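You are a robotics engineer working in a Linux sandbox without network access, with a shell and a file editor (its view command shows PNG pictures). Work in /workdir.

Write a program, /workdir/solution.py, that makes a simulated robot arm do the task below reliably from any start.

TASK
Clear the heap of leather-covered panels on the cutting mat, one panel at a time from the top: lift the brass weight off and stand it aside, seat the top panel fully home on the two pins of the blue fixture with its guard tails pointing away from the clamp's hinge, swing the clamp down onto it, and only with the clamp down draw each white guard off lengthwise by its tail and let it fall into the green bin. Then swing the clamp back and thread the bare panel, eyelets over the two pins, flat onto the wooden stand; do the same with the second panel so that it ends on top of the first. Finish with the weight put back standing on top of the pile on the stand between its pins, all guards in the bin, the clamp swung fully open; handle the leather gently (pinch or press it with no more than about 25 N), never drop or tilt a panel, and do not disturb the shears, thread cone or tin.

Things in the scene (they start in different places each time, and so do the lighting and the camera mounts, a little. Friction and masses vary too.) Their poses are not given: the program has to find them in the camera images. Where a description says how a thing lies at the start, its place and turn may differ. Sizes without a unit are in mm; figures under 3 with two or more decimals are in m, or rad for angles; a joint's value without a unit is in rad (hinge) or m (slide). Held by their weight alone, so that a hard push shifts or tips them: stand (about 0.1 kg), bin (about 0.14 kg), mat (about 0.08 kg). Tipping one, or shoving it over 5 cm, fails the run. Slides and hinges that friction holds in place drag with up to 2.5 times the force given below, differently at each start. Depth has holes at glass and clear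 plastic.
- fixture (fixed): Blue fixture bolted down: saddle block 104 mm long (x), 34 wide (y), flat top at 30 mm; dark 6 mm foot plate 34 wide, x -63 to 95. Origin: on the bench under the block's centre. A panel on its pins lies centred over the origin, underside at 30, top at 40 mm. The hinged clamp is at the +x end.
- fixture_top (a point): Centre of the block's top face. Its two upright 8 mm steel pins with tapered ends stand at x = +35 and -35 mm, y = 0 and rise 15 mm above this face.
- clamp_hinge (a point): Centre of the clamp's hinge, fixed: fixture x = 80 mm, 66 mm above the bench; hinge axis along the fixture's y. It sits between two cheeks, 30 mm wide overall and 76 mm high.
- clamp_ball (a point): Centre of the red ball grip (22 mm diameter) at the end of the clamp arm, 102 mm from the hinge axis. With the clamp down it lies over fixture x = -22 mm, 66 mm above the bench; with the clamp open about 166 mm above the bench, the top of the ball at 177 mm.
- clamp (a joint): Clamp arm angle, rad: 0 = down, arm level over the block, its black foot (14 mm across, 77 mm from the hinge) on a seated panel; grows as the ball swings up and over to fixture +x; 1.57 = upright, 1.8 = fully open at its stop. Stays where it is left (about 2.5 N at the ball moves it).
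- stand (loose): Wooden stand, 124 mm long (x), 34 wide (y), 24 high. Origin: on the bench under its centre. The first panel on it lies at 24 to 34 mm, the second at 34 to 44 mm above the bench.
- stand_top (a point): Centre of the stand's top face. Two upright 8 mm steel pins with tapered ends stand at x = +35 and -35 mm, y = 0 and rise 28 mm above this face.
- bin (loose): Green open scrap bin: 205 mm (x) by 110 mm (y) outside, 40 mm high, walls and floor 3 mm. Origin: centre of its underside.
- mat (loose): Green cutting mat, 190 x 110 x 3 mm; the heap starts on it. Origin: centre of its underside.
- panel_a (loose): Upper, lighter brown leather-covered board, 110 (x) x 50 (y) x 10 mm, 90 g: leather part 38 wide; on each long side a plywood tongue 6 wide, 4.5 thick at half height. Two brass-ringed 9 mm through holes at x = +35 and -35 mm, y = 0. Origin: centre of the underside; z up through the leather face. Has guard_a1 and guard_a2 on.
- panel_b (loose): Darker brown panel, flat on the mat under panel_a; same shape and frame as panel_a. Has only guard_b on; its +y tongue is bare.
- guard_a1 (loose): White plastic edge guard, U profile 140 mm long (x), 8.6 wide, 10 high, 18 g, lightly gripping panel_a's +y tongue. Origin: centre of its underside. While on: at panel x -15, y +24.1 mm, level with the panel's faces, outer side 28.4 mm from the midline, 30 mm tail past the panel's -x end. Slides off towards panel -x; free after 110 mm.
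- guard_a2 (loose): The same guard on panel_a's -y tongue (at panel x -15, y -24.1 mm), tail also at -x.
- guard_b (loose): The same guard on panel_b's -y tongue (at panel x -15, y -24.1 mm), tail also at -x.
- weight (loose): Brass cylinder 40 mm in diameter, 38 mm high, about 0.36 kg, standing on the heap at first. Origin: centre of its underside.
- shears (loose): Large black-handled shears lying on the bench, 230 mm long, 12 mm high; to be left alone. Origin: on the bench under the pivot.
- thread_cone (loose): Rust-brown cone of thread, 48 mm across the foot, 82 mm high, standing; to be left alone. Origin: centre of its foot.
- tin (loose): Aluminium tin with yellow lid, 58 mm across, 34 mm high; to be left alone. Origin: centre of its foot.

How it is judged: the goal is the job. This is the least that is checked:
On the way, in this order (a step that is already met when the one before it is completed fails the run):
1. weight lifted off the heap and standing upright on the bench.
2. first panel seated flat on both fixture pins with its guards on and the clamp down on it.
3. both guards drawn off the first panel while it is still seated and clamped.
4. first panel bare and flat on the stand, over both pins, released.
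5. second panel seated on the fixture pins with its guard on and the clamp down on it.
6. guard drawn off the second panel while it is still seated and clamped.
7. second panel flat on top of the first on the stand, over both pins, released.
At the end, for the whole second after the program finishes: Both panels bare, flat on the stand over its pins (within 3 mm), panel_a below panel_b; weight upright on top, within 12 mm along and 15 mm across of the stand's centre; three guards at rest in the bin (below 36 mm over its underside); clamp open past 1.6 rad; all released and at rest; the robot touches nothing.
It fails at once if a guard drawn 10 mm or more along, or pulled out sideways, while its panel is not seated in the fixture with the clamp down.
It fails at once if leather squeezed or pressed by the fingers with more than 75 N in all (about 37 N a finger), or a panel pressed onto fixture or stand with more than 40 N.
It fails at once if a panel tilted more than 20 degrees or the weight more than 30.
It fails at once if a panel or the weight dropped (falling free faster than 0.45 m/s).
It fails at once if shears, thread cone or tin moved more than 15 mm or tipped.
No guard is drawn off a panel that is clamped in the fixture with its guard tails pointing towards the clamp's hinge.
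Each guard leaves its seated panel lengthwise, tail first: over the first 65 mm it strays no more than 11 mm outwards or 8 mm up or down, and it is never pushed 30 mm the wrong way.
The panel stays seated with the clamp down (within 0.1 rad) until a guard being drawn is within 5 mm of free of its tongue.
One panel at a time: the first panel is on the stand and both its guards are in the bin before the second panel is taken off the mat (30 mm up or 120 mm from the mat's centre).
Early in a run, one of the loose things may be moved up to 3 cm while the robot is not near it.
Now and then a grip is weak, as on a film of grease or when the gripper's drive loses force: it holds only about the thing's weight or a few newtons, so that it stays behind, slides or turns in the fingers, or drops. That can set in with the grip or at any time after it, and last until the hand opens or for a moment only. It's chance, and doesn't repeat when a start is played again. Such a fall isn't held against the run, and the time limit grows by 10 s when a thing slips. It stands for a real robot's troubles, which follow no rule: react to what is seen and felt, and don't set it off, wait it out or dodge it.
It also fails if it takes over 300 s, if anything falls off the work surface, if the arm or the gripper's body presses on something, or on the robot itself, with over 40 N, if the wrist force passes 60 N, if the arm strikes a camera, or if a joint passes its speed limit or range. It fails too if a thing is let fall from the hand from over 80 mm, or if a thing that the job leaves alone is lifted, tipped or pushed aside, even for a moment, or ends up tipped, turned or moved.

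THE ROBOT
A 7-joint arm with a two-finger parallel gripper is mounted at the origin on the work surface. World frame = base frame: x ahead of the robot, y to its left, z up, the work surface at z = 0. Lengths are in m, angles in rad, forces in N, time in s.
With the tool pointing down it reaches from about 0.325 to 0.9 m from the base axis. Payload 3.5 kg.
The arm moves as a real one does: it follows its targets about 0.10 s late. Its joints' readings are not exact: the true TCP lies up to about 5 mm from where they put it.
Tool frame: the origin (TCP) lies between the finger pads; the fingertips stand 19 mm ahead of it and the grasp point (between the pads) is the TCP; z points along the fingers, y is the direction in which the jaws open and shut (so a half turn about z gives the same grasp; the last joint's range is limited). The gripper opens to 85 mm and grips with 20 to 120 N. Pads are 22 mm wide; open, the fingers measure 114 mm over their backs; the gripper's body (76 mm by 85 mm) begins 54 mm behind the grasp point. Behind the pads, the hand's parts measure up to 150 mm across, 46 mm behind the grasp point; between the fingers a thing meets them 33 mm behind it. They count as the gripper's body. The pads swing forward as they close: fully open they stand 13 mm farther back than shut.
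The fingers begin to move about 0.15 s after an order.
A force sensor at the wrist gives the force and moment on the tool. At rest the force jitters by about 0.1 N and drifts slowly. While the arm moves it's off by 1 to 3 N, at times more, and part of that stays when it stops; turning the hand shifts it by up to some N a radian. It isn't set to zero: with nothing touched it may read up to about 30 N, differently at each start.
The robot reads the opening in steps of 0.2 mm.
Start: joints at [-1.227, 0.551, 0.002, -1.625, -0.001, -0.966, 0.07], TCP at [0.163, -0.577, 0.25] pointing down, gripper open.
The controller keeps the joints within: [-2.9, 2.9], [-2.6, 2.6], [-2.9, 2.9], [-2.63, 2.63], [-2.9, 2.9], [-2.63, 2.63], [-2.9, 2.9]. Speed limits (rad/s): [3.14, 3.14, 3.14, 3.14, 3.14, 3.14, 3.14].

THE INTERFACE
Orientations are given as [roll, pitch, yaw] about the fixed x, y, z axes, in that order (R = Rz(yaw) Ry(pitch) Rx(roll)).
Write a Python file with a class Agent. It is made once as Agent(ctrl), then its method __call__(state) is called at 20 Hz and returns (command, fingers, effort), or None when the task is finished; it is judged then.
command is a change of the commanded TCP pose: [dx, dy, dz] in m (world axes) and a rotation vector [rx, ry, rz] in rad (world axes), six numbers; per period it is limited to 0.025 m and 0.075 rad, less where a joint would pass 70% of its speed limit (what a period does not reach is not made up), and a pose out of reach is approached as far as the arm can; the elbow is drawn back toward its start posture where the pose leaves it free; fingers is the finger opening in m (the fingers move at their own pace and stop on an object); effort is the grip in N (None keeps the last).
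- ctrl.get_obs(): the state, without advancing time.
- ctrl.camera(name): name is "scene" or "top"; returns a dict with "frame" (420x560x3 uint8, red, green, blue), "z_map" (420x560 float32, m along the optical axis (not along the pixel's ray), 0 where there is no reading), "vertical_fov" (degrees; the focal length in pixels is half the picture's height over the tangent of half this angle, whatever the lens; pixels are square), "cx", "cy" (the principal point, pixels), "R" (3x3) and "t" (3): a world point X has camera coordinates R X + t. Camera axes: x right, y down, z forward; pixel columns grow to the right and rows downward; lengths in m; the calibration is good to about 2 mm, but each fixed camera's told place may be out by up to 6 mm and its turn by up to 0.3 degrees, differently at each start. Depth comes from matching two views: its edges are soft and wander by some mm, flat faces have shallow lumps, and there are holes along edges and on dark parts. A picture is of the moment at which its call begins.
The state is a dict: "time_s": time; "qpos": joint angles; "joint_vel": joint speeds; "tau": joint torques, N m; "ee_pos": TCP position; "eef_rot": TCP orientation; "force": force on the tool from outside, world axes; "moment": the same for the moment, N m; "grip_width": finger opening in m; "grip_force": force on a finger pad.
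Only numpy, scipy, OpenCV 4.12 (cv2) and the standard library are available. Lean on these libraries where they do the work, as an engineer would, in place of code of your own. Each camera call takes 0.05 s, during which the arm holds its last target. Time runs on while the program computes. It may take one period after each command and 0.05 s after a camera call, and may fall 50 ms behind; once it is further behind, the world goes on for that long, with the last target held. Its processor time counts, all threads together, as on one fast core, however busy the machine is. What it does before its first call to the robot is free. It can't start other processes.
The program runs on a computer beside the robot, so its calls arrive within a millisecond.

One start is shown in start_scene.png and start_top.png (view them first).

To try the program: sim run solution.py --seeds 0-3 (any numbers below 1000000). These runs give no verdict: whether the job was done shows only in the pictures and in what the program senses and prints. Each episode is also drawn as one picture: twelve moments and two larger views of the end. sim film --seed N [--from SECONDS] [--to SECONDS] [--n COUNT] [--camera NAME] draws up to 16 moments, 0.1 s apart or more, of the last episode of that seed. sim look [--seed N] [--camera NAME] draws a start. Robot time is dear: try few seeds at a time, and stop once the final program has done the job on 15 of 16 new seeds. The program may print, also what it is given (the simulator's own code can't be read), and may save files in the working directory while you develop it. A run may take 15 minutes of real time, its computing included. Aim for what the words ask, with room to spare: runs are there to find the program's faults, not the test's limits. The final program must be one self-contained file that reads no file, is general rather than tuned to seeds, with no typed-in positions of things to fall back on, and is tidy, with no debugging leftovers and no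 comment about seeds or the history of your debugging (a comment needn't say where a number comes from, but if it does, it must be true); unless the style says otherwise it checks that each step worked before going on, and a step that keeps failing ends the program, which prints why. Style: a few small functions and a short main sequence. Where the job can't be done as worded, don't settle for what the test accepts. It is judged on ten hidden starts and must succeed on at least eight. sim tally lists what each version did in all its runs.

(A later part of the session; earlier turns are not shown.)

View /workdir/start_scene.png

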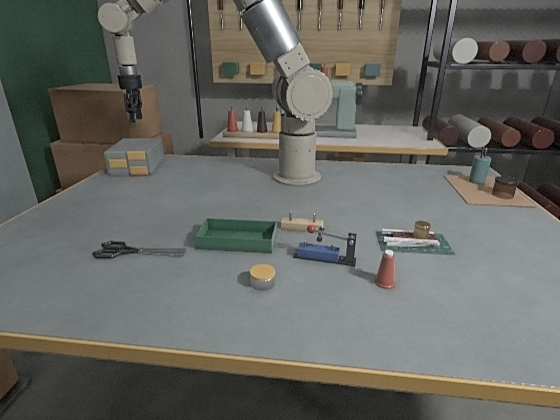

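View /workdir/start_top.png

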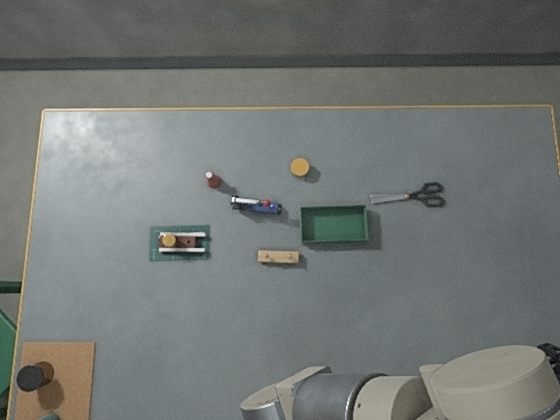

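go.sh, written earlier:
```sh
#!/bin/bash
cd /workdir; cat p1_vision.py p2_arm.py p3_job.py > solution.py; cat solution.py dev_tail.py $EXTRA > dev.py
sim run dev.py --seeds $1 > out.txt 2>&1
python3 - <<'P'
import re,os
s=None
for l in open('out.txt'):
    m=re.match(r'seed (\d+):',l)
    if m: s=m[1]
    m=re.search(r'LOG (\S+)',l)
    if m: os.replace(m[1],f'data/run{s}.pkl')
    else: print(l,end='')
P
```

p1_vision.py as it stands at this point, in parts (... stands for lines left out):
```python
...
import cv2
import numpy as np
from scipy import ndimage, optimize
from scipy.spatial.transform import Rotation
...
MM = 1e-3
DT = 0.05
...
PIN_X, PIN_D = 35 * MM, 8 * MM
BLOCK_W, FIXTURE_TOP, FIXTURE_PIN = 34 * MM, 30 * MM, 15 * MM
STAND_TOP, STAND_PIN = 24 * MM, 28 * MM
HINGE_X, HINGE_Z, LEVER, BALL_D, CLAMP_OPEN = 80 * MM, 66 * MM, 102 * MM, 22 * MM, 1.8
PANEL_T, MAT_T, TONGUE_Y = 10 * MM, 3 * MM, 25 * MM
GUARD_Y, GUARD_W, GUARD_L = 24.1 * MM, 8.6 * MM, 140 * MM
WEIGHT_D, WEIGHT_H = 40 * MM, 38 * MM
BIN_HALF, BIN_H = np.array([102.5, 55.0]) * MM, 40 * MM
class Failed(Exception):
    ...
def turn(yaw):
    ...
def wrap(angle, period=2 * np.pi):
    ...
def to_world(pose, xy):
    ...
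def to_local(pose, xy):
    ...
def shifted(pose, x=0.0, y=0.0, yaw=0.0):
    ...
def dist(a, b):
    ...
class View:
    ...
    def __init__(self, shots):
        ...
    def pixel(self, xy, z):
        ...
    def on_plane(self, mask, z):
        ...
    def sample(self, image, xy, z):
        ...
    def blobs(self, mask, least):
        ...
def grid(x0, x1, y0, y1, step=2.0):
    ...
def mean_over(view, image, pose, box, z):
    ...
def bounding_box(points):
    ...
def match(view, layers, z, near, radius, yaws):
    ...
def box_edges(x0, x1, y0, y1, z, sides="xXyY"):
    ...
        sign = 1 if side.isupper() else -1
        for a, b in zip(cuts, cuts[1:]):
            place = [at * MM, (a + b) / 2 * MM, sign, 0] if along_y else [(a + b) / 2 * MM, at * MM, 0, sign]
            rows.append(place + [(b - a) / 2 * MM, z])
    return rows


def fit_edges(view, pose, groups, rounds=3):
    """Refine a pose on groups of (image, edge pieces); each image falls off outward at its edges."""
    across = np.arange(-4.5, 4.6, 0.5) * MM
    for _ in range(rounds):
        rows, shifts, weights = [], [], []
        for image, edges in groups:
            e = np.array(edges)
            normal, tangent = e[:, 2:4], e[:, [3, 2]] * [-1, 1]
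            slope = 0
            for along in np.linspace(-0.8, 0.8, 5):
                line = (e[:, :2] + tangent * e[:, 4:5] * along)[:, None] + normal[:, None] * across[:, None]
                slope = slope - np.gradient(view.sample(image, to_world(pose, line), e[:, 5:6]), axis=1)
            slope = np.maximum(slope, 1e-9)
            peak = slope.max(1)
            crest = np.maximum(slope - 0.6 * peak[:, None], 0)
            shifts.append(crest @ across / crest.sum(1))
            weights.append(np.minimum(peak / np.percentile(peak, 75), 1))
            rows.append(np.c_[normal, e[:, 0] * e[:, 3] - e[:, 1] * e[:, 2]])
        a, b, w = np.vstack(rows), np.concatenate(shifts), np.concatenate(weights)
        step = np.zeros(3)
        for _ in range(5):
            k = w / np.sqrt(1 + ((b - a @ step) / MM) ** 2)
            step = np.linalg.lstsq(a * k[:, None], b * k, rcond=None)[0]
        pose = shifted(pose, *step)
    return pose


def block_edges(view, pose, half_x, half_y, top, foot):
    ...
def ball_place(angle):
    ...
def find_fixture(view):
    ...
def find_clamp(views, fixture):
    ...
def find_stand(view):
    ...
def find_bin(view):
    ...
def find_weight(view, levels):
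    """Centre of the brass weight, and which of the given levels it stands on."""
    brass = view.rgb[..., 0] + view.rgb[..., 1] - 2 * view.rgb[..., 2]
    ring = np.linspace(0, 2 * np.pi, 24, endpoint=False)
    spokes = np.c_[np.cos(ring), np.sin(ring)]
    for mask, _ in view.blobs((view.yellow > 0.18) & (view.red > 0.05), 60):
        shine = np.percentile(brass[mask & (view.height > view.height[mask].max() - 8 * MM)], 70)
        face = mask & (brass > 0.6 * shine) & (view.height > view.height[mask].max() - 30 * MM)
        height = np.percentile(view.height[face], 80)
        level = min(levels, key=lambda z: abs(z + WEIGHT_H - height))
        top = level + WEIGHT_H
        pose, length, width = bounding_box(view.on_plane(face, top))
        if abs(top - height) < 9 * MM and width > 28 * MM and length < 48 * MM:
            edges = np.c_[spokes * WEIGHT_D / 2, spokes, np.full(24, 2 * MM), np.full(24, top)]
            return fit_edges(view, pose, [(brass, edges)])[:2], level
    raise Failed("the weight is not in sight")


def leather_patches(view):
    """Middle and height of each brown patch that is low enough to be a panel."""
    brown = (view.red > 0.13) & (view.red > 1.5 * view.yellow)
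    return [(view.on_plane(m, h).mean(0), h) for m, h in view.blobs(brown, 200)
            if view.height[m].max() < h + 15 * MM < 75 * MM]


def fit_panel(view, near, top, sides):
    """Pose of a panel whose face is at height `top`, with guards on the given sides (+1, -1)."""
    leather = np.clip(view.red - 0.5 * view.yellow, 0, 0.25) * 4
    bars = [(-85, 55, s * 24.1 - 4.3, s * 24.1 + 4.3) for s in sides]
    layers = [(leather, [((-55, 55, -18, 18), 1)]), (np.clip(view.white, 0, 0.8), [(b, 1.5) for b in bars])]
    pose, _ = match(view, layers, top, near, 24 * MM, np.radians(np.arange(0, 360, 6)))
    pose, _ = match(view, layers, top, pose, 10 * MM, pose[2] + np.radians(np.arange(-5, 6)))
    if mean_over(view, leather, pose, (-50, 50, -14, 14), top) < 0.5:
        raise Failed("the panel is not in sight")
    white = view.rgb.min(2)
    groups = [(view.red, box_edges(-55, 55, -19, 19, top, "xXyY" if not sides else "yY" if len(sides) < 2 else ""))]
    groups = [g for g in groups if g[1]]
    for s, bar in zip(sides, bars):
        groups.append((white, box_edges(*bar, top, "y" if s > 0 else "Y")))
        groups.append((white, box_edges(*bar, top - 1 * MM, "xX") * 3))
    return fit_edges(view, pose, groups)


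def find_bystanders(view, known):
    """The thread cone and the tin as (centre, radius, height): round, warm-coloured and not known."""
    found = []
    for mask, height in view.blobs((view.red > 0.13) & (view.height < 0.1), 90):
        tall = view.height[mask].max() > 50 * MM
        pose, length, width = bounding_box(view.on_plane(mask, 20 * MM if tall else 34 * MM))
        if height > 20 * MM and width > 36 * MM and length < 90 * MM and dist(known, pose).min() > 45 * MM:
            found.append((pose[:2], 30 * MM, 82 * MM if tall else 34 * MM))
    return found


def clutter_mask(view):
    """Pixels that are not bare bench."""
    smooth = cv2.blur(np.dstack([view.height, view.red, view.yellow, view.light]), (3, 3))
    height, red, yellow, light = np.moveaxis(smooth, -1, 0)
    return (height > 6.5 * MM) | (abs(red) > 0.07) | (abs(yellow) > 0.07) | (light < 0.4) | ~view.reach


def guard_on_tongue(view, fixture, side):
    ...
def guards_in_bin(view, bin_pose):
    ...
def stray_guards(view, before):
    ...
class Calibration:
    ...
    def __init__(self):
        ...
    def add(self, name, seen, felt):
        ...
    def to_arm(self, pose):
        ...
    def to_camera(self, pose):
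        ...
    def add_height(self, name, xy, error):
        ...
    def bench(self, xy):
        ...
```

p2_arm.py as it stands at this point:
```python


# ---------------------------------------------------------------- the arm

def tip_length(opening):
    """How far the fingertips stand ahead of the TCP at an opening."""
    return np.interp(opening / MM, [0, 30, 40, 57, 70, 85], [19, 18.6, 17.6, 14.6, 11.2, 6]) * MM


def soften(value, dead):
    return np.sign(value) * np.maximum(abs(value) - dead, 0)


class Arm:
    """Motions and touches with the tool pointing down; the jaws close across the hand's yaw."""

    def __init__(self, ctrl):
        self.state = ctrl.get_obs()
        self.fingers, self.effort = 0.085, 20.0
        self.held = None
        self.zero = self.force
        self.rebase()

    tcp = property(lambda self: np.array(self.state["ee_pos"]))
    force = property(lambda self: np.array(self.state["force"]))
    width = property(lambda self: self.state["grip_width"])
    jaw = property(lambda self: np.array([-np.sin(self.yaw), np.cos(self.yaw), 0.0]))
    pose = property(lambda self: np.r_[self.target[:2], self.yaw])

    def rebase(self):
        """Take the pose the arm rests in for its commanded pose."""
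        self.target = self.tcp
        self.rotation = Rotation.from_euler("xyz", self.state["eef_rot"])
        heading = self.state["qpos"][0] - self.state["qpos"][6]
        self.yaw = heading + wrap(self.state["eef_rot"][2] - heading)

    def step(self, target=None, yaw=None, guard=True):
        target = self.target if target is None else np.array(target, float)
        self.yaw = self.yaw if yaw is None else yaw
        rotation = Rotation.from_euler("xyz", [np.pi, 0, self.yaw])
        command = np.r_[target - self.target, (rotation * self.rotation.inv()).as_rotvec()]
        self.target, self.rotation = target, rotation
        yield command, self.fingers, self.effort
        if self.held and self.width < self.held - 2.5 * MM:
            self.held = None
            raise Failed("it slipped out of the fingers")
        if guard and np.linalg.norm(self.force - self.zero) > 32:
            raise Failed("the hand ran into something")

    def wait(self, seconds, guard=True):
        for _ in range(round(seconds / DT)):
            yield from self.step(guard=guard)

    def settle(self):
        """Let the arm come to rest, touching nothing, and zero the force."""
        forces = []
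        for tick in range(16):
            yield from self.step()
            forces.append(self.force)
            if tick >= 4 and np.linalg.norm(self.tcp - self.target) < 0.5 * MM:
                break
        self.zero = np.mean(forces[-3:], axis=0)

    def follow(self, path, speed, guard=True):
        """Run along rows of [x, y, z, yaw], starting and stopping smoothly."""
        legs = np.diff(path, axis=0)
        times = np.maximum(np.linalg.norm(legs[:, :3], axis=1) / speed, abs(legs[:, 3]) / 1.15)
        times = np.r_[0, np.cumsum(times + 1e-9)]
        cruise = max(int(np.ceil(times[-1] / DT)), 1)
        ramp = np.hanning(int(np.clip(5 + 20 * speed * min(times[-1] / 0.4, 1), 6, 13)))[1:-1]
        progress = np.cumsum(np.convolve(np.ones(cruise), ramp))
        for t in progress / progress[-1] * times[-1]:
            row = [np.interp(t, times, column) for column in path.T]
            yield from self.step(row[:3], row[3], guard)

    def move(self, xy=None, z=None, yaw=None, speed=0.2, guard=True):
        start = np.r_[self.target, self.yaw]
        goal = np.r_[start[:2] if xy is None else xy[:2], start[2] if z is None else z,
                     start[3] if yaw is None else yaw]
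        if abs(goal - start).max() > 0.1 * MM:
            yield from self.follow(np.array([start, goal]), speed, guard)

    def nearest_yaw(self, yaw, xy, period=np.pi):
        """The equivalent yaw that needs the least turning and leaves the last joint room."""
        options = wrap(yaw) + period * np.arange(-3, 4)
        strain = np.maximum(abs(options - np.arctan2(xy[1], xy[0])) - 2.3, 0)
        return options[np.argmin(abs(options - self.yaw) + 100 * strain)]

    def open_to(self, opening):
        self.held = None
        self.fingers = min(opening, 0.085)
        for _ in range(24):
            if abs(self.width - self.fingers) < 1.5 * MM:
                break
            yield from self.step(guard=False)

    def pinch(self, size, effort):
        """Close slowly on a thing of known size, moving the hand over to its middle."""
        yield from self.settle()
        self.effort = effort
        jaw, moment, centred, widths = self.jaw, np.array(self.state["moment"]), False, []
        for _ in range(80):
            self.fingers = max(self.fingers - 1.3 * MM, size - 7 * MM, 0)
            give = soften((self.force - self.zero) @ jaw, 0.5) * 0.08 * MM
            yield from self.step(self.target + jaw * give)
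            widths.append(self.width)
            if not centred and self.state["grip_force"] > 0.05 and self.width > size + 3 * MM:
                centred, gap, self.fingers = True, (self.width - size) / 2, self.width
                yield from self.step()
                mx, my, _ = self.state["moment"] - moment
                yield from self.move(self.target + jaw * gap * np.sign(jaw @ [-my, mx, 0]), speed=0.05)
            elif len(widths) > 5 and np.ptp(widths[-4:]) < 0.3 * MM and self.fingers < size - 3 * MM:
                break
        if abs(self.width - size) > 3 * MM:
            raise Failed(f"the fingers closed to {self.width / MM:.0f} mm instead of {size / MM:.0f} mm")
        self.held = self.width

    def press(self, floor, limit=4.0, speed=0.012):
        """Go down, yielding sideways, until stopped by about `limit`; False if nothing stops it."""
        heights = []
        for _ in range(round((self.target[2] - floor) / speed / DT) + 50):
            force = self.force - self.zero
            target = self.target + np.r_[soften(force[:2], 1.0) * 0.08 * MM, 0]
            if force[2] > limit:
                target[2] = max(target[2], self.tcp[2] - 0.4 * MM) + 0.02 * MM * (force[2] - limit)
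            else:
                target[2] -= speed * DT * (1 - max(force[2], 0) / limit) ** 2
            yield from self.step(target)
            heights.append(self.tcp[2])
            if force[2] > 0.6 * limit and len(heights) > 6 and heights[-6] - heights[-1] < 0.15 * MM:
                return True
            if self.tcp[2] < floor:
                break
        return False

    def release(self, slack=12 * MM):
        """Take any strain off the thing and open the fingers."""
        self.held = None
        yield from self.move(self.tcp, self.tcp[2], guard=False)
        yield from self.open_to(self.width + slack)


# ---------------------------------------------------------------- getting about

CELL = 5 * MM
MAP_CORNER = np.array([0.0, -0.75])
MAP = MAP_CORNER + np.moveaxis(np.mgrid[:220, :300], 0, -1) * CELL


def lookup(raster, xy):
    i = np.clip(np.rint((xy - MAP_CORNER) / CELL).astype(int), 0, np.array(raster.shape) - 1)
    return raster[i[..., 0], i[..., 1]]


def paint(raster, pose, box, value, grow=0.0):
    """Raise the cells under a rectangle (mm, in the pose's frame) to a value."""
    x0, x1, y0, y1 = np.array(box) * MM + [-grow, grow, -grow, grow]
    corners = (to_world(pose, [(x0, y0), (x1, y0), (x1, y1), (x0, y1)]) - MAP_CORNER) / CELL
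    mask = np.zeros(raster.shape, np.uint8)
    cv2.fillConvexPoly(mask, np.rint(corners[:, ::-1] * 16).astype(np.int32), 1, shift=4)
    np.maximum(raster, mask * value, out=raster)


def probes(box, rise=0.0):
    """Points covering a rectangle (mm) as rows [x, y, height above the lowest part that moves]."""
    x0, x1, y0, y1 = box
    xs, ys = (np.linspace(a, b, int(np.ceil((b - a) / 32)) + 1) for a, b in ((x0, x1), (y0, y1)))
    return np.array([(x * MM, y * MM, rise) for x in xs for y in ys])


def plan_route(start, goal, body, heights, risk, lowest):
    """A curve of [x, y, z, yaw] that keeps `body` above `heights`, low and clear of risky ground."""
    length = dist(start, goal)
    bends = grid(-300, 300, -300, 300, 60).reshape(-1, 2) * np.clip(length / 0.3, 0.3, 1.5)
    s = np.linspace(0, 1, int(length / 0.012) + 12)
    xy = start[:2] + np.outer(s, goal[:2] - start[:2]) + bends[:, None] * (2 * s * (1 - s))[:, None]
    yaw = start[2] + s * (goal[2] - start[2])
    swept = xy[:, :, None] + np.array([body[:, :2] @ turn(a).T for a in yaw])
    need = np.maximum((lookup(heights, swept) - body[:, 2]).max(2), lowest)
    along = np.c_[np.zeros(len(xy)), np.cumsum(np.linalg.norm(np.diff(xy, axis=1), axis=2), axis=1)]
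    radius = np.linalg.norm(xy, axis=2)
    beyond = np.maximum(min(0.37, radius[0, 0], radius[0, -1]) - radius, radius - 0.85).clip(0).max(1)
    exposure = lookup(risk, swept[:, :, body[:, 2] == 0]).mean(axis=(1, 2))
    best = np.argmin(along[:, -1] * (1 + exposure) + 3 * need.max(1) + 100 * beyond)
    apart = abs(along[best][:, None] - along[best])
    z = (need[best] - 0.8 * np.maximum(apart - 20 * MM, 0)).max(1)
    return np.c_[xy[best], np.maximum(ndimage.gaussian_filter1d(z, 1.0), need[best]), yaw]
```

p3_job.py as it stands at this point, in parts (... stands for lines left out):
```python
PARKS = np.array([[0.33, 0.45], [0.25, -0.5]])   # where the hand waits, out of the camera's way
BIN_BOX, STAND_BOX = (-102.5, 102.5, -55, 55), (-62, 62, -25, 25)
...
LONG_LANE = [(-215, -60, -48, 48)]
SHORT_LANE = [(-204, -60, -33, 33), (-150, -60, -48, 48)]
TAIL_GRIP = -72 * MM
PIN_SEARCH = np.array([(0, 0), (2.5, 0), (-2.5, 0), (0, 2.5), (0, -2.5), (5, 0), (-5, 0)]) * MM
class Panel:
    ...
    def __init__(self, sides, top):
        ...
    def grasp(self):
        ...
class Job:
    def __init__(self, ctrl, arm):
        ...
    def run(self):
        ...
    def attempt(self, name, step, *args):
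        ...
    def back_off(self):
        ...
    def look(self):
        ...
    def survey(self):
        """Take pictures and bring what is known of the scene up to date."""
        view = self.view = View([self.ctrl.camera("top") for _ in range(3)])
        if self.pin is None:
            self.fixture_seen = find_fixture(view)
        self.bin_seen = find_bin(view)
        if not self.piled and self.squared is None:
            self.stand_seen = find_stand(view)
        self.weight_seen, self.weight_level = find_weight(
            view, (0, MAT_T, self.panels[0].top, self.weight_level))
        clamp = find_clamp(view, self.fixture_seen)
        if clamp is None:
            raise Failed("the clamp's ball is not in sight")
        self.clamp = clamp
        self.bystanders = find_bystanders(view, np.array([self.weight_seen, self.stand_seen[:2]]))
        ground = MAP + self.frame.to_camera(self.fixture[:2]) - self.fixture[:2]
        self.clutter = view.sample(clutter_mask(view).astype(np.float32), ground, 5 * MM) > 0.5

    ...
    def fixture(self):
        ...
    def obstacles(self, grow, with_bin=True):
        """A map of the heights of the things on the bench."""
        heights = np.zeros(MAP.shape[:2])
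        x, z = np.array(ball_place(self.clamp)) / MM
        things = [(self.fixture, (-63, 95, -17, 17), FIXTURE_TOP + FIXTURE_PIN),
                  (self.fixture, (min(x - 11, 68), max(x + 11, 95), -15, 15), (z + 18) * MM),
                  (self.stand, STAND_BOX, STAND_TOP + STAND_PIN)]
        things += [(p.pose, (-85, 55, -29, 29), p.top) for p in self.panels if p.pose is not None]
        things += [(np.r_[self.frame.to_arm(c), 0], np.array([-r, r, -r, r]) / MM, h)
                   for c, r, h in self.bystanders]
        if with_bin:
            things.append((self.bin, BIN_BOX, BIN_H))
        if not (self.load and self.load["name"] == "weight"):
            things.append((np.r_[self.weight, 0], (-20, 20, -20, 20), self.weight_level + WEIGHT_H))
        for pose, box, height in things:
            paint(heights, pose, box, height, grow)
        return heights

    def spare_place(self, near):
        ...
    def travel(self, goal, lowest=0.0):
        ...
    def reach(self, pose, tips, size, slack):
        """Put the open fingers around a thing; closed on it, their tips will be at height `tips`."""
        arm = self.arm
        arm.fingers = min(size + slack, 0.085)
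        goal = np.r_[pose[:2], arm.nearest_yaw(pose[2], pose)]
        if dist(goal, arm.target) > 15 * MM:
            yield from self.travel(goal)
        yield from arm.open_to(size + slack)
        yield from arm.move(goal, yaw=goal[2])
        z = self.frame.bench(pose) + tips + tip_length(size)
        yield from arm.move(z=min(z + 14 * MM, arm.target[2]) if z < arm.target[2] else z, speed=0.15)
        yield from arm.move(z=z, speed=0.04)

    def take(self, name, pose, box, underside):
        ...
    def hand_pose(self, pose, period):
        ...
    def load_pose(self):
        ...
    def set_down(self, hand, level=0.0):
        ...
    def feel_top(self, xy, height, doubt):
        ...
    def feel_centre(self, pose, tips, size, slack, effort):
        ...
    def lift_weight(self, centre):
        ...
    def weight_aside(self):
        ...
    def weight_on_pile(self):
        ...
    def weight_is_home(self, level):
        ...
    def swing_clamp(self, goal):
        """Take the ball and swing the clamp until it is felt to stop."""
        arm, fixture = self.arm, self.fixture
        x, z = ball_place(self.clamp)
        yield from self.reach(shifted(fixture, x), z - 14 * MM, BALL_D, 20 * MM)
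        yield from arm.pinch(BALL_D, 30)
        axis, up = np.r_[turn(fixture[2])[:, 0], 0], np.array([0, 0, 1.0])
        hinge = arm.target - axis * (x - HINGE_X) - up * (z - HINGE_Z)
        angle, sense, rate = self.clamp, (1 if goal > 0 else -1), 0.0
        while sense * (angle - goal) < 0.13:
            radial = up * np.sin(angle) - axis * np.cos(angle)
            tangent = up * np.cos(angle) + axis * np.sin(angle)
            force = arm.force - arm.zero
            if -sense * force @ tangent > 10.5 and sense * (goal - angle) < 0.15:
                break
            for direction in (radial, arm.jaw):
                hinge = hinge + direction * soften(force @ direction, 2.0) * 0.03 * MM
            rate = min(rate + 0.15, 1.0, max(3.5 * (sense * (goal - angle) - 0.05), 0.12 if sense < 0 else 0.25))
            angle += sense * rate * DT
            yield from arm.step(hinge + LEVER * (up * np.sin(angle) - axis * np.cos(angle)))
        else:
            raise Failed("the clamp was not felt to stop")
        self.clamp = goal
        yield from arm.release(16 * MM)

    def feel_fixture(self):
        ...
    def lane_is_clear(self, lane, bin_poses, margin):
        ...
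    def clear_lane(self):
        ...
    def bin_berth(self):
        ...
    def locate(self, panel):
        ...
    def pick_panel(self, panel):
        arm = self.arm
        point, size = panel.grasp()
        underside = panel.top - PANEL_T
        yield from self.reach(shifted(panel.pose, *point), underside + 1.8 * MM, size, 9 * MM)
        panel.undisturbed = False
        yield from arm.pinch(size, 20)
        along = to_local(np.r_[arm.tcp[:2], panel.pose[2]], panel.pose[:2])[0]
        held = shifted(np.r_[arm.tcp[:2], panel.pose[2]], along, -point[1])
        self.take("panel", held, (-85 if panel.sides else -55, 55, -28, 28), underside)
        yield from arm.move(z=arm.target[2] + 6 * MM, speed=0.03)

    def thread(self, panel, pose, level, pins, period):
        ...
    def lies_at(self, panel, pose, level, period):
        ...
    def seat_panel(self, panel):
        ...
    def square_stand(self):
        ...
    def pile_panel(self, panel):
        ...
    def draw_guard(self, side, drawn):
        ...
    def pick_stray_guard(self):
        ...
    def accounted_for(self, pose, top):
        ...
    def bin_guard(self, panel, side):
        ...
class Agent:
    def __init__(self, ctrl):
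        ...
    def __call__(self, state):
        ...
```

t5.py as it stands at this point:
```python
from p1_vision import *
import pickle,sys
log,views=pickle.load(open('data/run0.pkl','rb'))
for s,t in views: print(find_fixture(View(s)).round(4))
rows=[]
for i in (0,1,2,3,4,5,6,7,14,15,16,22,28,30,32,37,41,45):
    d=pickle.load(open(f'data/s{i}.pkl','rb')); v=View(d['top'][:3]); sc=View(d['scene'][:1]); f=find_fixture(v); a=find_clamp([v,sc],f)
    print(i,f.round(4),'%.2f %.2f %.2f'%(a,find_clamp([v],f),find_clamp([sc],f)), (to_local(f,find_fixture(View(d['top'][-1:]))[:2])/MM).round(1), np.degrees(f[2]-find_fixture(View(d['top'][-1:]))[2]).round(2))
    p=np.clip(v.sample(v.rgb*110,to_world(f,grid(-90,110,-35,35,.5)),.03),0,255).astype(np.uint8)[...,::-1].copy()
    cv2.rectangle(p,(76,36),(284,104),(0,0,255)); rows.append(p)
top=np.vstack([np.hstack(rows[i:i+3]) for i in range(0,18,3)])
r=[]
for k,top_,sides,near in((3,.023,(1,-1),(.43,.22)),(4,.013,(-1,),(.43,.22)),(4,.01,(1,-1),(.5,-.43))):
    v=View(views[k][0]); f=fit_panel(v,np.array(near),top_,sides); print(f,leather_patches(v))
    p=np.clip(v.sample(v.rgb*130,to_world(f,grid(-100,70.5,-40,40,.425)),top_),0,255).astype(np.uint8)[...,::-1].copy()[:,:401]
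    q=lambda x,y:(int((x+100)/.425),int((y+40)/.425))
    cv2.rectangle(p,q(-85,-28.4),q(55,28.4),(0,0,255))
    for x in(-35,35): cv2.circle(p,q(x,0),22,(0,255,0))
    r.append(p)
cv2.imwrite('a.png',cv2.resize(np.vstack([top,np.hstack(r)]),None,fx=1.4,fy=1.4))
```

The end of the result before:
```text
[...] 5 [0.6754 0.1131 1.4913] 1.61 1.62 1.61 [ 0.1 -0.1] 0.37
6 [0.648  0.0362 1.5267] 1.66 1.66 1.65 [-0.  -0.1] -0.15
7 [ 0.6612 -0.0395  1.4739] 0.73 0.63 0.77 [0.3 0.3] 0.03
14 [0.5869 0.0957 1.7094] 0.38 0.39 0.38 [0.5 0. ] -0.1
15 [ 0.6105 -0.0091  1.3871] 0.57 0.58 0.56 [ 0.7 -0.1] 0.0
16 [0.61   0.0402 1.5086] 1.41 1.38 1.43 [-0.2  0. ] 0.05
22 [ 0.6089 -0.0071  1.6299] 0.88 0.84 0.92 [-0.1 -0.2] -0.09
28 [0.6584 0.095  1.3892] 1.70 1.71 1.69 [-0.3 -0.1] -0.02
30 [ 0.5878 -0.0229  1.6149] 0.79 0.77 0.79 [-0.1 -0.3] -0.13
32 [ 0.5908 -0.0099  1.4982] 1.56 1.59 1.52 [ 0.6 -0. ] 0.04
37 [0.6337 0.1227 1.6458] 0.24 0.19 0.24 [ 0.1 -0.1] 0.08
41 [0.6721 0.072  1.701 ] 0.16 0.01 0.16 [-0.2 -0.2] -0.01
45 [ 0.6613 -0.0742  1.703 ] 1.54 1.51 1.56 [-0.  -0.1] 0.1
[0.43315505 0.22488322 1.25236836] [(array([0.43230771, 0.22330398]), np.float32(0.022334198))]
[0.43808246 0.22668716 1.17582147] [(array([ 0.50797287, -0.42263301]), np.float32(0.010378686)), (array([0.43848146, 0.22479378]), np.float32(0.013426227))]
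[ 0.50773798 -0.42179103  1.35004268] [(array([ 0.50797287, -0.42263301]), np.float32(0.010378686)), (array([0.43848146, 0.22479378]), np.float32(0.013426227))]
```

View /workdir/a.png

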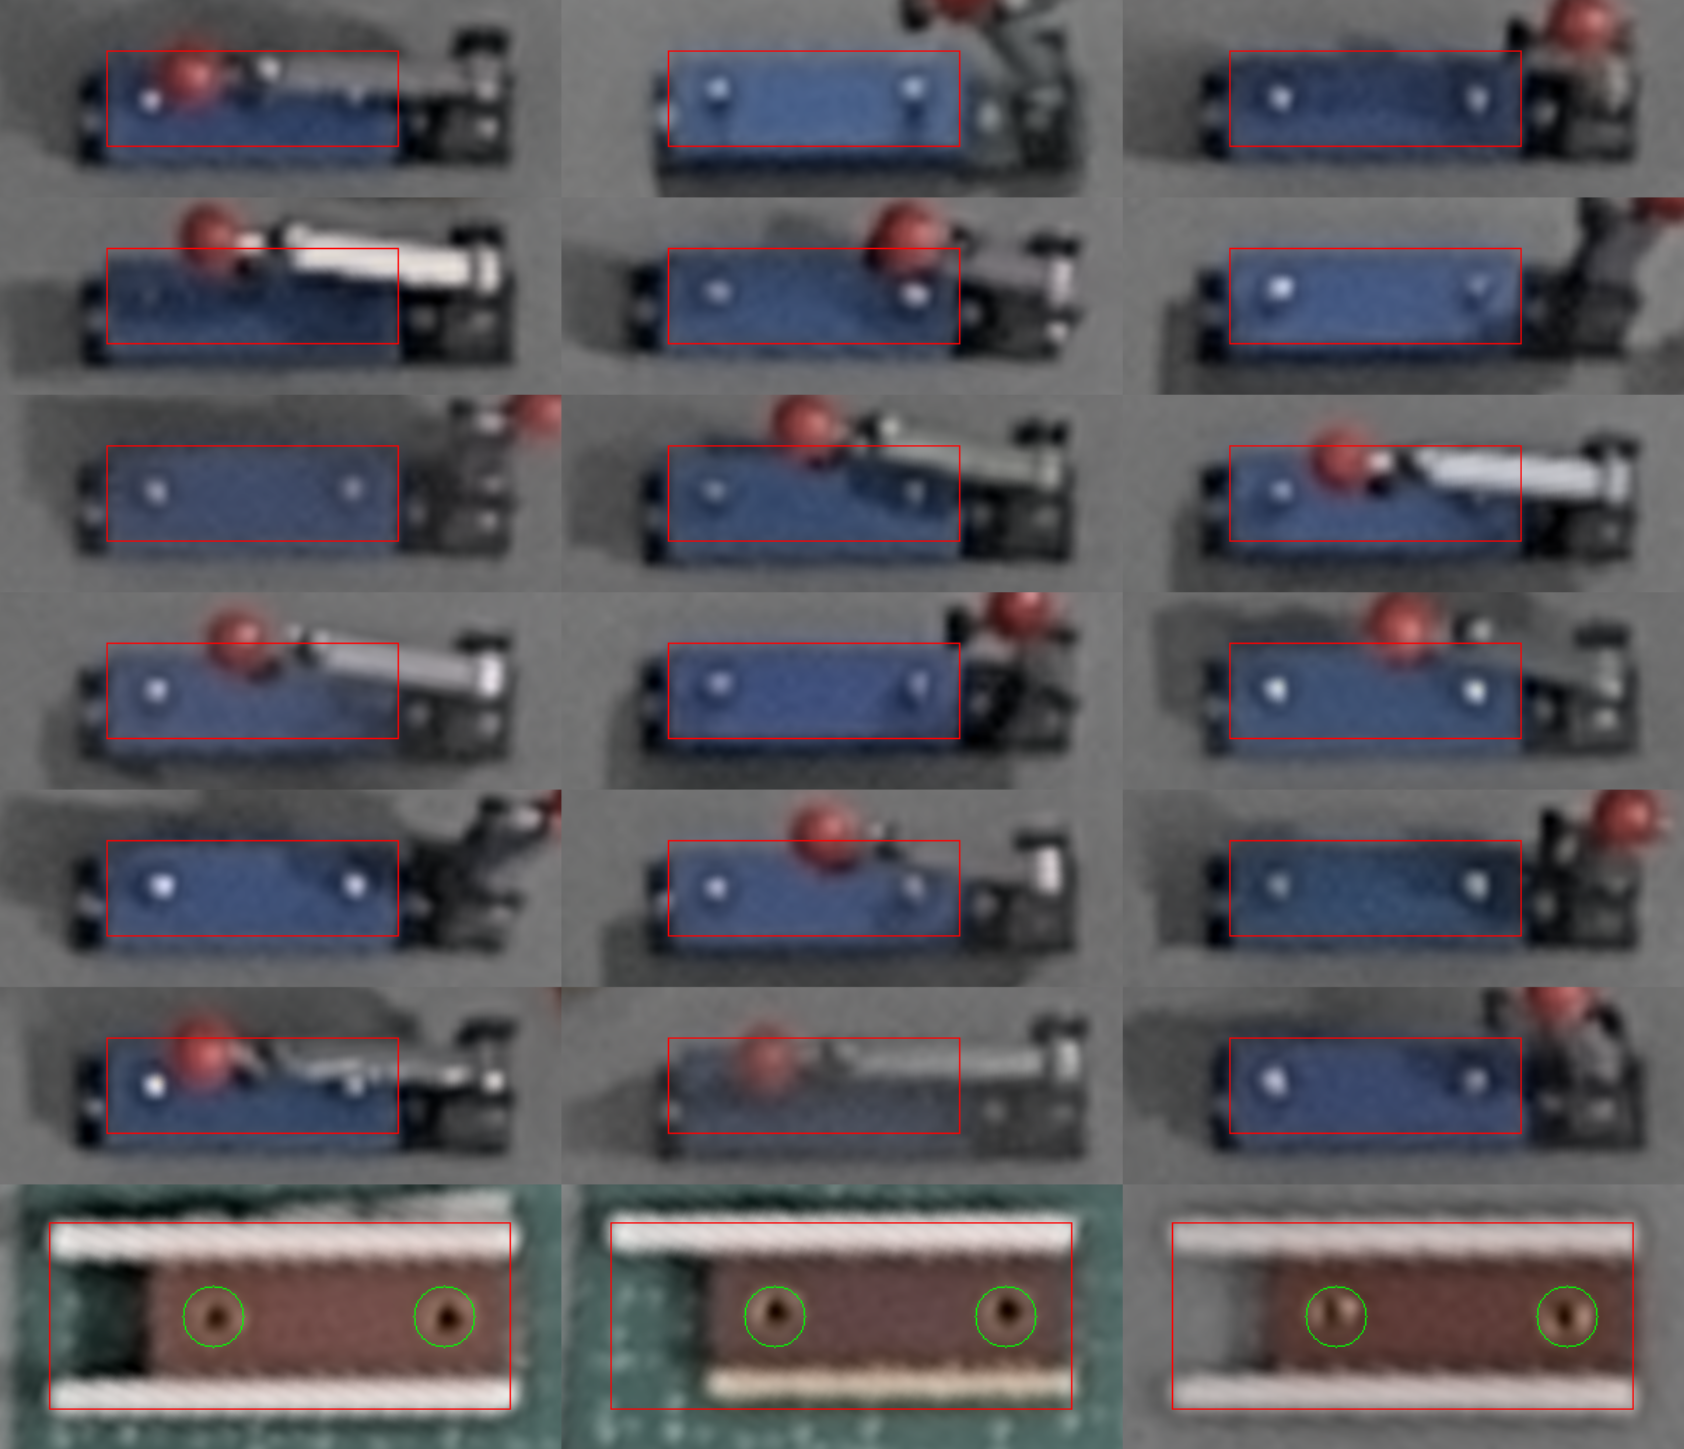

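```bash
cd /workdir; cat > ed.py <<'E'
def rep(fn,*pairs):
    s=open(fn).read()
    for a,b in zip(pairs[::2],pairs[1::2]):
        assert s.count(a)==1,(s.count(a),a); s=s.replace(a,b)
    open(fn,'w').write(s)
def between(fn,a,b,new):
    s=open(fn).read(); i=s.index(a); j=s.index(b,i+1); open(fn,'w').write(s[:i]+new+s[j:])
E
python3 - <<'E'
from ed import *
between('p1_vision.py','def fit_panel','def find_bystanders','''def fit_panel(view, near, top, sides):
    """Pose of a panel whose face is at height `top`, with guards on the given sides (+1, -1)."""
    leather = np.clip(view.red - 0.5 * view.yellow, 0, 0.25) * 4
    holes = cv2.morphologyEx(view.light, cv2.MORPH_BLACKHAT, np.ones((4, 4)))
    bars = [(-85, 55, s * 24.1 - 4.3, s * 24.1 + 4.3) for s in sides]
    layers = [(leather, [((-55, 55, -18, 18), 1)]), (np.clip(view.white, 0, 0.8), [(b, 1.5) for b in bars]),
              (holes, [((x - 3.1, x + 3.1, -3.1, 3.1), 0.5) for x in (-35, 35)])]
    pose, _ = match(view, layers[:2], top, near, 24 * MM, np.radians(np.arange(0, 360, 6)))
    pose, _ = match(view, layers, top, pose, 10 * MM, pose[2] + np.radians(np.arange(-5, 6)))
    if mean_over(view, leather, pose, (-50, 50, -14, 14), top) < 0.5:
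        raise Failed("the panel is not in sight")
    inner = [19.8 if s in sides else 19 for s in (-1, 1)]
    groups = [(-view.light, box_edges(-55, 55, -inner[0], inner[1], top - 1 * MM, "yY")),
              (-view.light, circle_edges(-35, 4.5, top - 1 * MM, 6) + circle_edges(35, 4.5, top - 1 * MM, 6))]
    groups += [(view.rgb.min(2), box_edges(*bar, top - 1 * MM, "xX") * 3) for bar in bars]
    if not sides:
        groups.append((view.rgb[..., 0] - view.rgb[..., 1], box_edges(-55, 55, -19, 19, top - 2 * MM, "xX")))
    return fit_edges(view, pose, groups)


''')
rep('p1_vision.py','def fit_edges(','''def circle_edges(x, radius, z, count):
    """Pieces of a circle (mm) on the x axis, in the same form."""
    angles = np.arange(count) * 2 * np.pi / count
    return [[(x + radius * c) * MM, radius * s * MM, c, s, radius * MM / 10, z]
            for c, s in zip(np.cos(angles), np.sin(angles))]


def fit_edges(''',
'''    ring = np.linspace(0, 2 * np.pi, 24, endpoint=False)
    spokes = np.c_[np.cos(ring), np.sin(ring)]
''','',
'''            edges = np.c_[spokes * WEIGHT_D / 2, spokes, np.full(24, 2 * MM), np.full(24, top)]
            return fit_edges(view, pose, [(brass, edges)])[:2], level''','''            return fit_edges(view, pose, [(brass, circle_edges(0, 20, top - 2 * MM, 24))])[:2], level''',
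'np.linalg.lstsq(a * k[:, None], b * k, rcond=None)','np.linalg.lstsq(a * k[:, None], b * k, rcond=1e-4)',
'''    return (height > 6.5 * MM) | (abs(red) > 0.07) | (abs(yellow) > 0.07) | (light < 0.4) | ~view.reach''',
'''    outlines = cv2.morphologyEx(view.light, cv2.MORPH_BLACKHAT, np.ones((4, 4))) > 0.1
    return ((height > 6.5 * MM) | (np.maximum(abs(red), abs(yellow)) > 0.07) | (light < 0.4)
            | (outlines & (height > 2 * MM)) | ~view.reach)''')
rep('p2_arm.py',
'def step(self, target=None, yaw=None, guard=True):','def step(self, target=None, yaw=None, limit=BUMP):',
'if guard and np.linalg.norm(self.force - self.zero) > 32:','if np.linalg.norm(self.force - self.zero) > limit:',
'''    def wait(self, seconds, guard=True):
        for _ in range(round(seconds / DT)):
            yield from self.step(guard=guard)''','''    def wait(self, seconds):
        for _ in range(round(seconds / DT)):
            yield from self.step()''',
'def follow(self, path, speed, guard=True)','def follow(self, path, speed, limit=BUMP)',
'self.step(row[:3], row[3], guard)','self.step(row[:3], row[3], limit)',
'speed=0.2, guard=True)','speed=0.2, limit=BUMP)','goal]), speed, guard)','goal]), speed, limit)',
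'yield from self.step(guard=False)','yield from self.step(limit=np.inf)',
'self.tcp[2], guard=False)','self.tcp[2], limit=np.inf)',
'if abs(self.width - size) > 3 * MM:','if abs(self.width + 1 * MM - size) > 3 * MM:',
'def tip_length(opening):','''BUMP = 25.0   # a force on the hand that ends any motion


def tip_length(opening):''',
'''        yield command, self.fingers, self.effort
''','''        yield command, self.fingers, self.effort
''')
s=open('p3_job.py').read().replace('guard=False','limit=np.inf'); open('p3_job.py','w').write(s)
rep('p3_job.py',
'''        clamp = find_clamp(view, self.fixture_seen)
        if clamp is None:
            raise Failed("the clamp's ball is not in sight")
        self.clamp = clamp
''','''        self.clamp = find_clamp((view, View([self.ctrl.camera("scene")])), self.fixture_seen)
''',
'(min(x - 11, 68), max(x + 11, 95), -15, 15)','(min(x - 11, 72), max(x + 11, 95), -15, 15)',
'''        yield from arm.move(z=min(z + 14 * MM, arm.target[2]) if z < arm.target[2] else z, speed=0.15)
        yield from arm.move(z=z, speed=0.04)
''','''        yield from arm.move(z=np.clip(arm.target[2], z, z + 14 * MM), speed=0.15)
        arm.zero = arm.force
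        yield from arm.move(z=z, speed=0.025, limit=7.0)
''',
'underside + 1.8 * MM, size, 9 * MM)','underside + 1.8 * MM, size, slack)',
'''        underside = panel.top - PANEL_T
''','''        underside = panel.top - PANEL_T
        slack = 9 * MM if dist(panel.pose, self.fixture) < 10 * MM else 15 * MM
''',
'yield from arm.pinch(BALL_D, 30)','yield from arm.pinch(BALL_D, 20)')
between('p3_job.py','        angle, sense, rate = self.clamp','        self.clamp = goal','''        angle, sense, rate = self.clamp, (1 if goal > 0 else -1), 0.0
        while sense * (angle - goal) < 0.2:
            tangent = up * np.cos(angle) + axis * np.sin(angle)
            force = arm.force - arm.zero
            if -sense * force @ tangent > 11 and sense * (goal - angle) < 0.12:
                break
            give = soften(force - tangent * (force @ tangent), 1.0) * [0.09, 0.09, 0.035] * MM
            hinge = hinge + give - tangent * (give @ tangent)
            rate = min(rate + 0.15, 0.9, max(3.0 * (sense * (goal - angle) - 0.06), 0.11 if sense < 0 else 0.25))
            angle += sense * rate * DT
            yield from arm.step(hinge + LEVER * (up * np.sin(angle) - axis * np.cos(angle)))
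        else:
            raise Failed("the clamp was not felt to stop")
''')
E
python3 t5.py | tail -3; python3 - <<'E'
import pickle,numpy as np,cv2
from p1_vision import *
ims=[]
for i in (0,1,3,5,14,37,41,45):
    v=View(pickle.load(open(f'data/s{i}.pkl','rb'))['top'][:3]); print(find_weight(v,[.023])[0].round(4))
    ims.append(clutter_mask(v)[90:380,50:510]*255)
cv2.imwrite('b.png',np.vstack([np.hstack(ims[:4]),np.hstack(ims[4:])]).astype(np.uint8))
E
time ./go.sh 0
```

View /workdir/b.png

```text
[0.43317513 0.22492295 1.24724735] [(array([0.43230771, 0.22330398]), np.float32(0.022334198))]
[0.4389306  0.22740068 1.17210765] [(array([ 0.50797287, -0.42263301]), np.float32(0.010378686)), (array([0.43848146, 0.22479378]), np.float32(0.013426227))]
[ 0.50871965 -0.42205449  1.34464822] [(array([ 0.50797287, -0.42263301]), np.float32(0.010378686)), (array([0.43848146, 0.22479378]), np.float32(0.013426227))]
[0.4359 0.2415]
[0.5636 0.3013]
[0.4287 0.2318]
[0.583  0.3498]
[0.4613 0.2558]
[0.5667 0.3709]
[0.4495 0.3627]
[0.5012 0.2051]
seed 0: stopped at 112.21 s: the program stopped with an error, or used up its computing time (112.21 s, 0.61 s of it while the program computed)
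  peaks (forces smoothed over 0.04 s; joint_speed as a share of its limit): {'wrist_N': 39.03, 'joint_speed': 0.36}
  printed:
    Traceback (most recent call last):
      File "/workdir/dev.py", line 1169, in __call__
        s.d=1; fn='data/r%d.pkl'%(time.time_ns()//1000%10**10); pickle.dump((LOG,VIEWS),open(fn,'wb')); print('LOG',fn)
                                                                ~~~~~~~~~~~^^^^^^^^^^^^^^^^^^^^^^^^^^^
    OSError: [Errno 27] File too large
       cal weight [-3.4, 1.0] resid [-3.4, 1.0]
       cal weight [-1.4, 1.1] resid [2.0, 0.0]
    0-23 standing the weight aside
    32 s, opening the clamp: the clamp was not felt to stop
    23-41 opening the clamp
       cal fixture [-2.4, 1.2] resid [-1.1, 0.1]
    41-53 feeling for the fixture
    53-53 making room to draw the guards
       thread off [-0.7, 0.1] dz 0.3 tries 1
    53-65 seating a panel
    68 s, closing the clamp: the hand ran into something
    65-80 closing the clamp
    81 s, binning a guard: the hand ran into something
    80-98 binning a guard
    103 s, binning a guard: the fingers closed to 2 mm instead of 9 mm
    107 s, binning a guard: the guard is not in sight
    108 s, binning a guard: the guard is not in sight
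    110 s, binning a guard: the guard is not in sight
    111 s, binning a guard: the guard is not in sight
    Giving up: binning a guard keeps failing: the guard is not in sight
seed 0 drawn, picture: /workdir/pics/film_21_0.png
1 run

real	3m13.836s
user	0m0.052s
sys	0m0.012s
```

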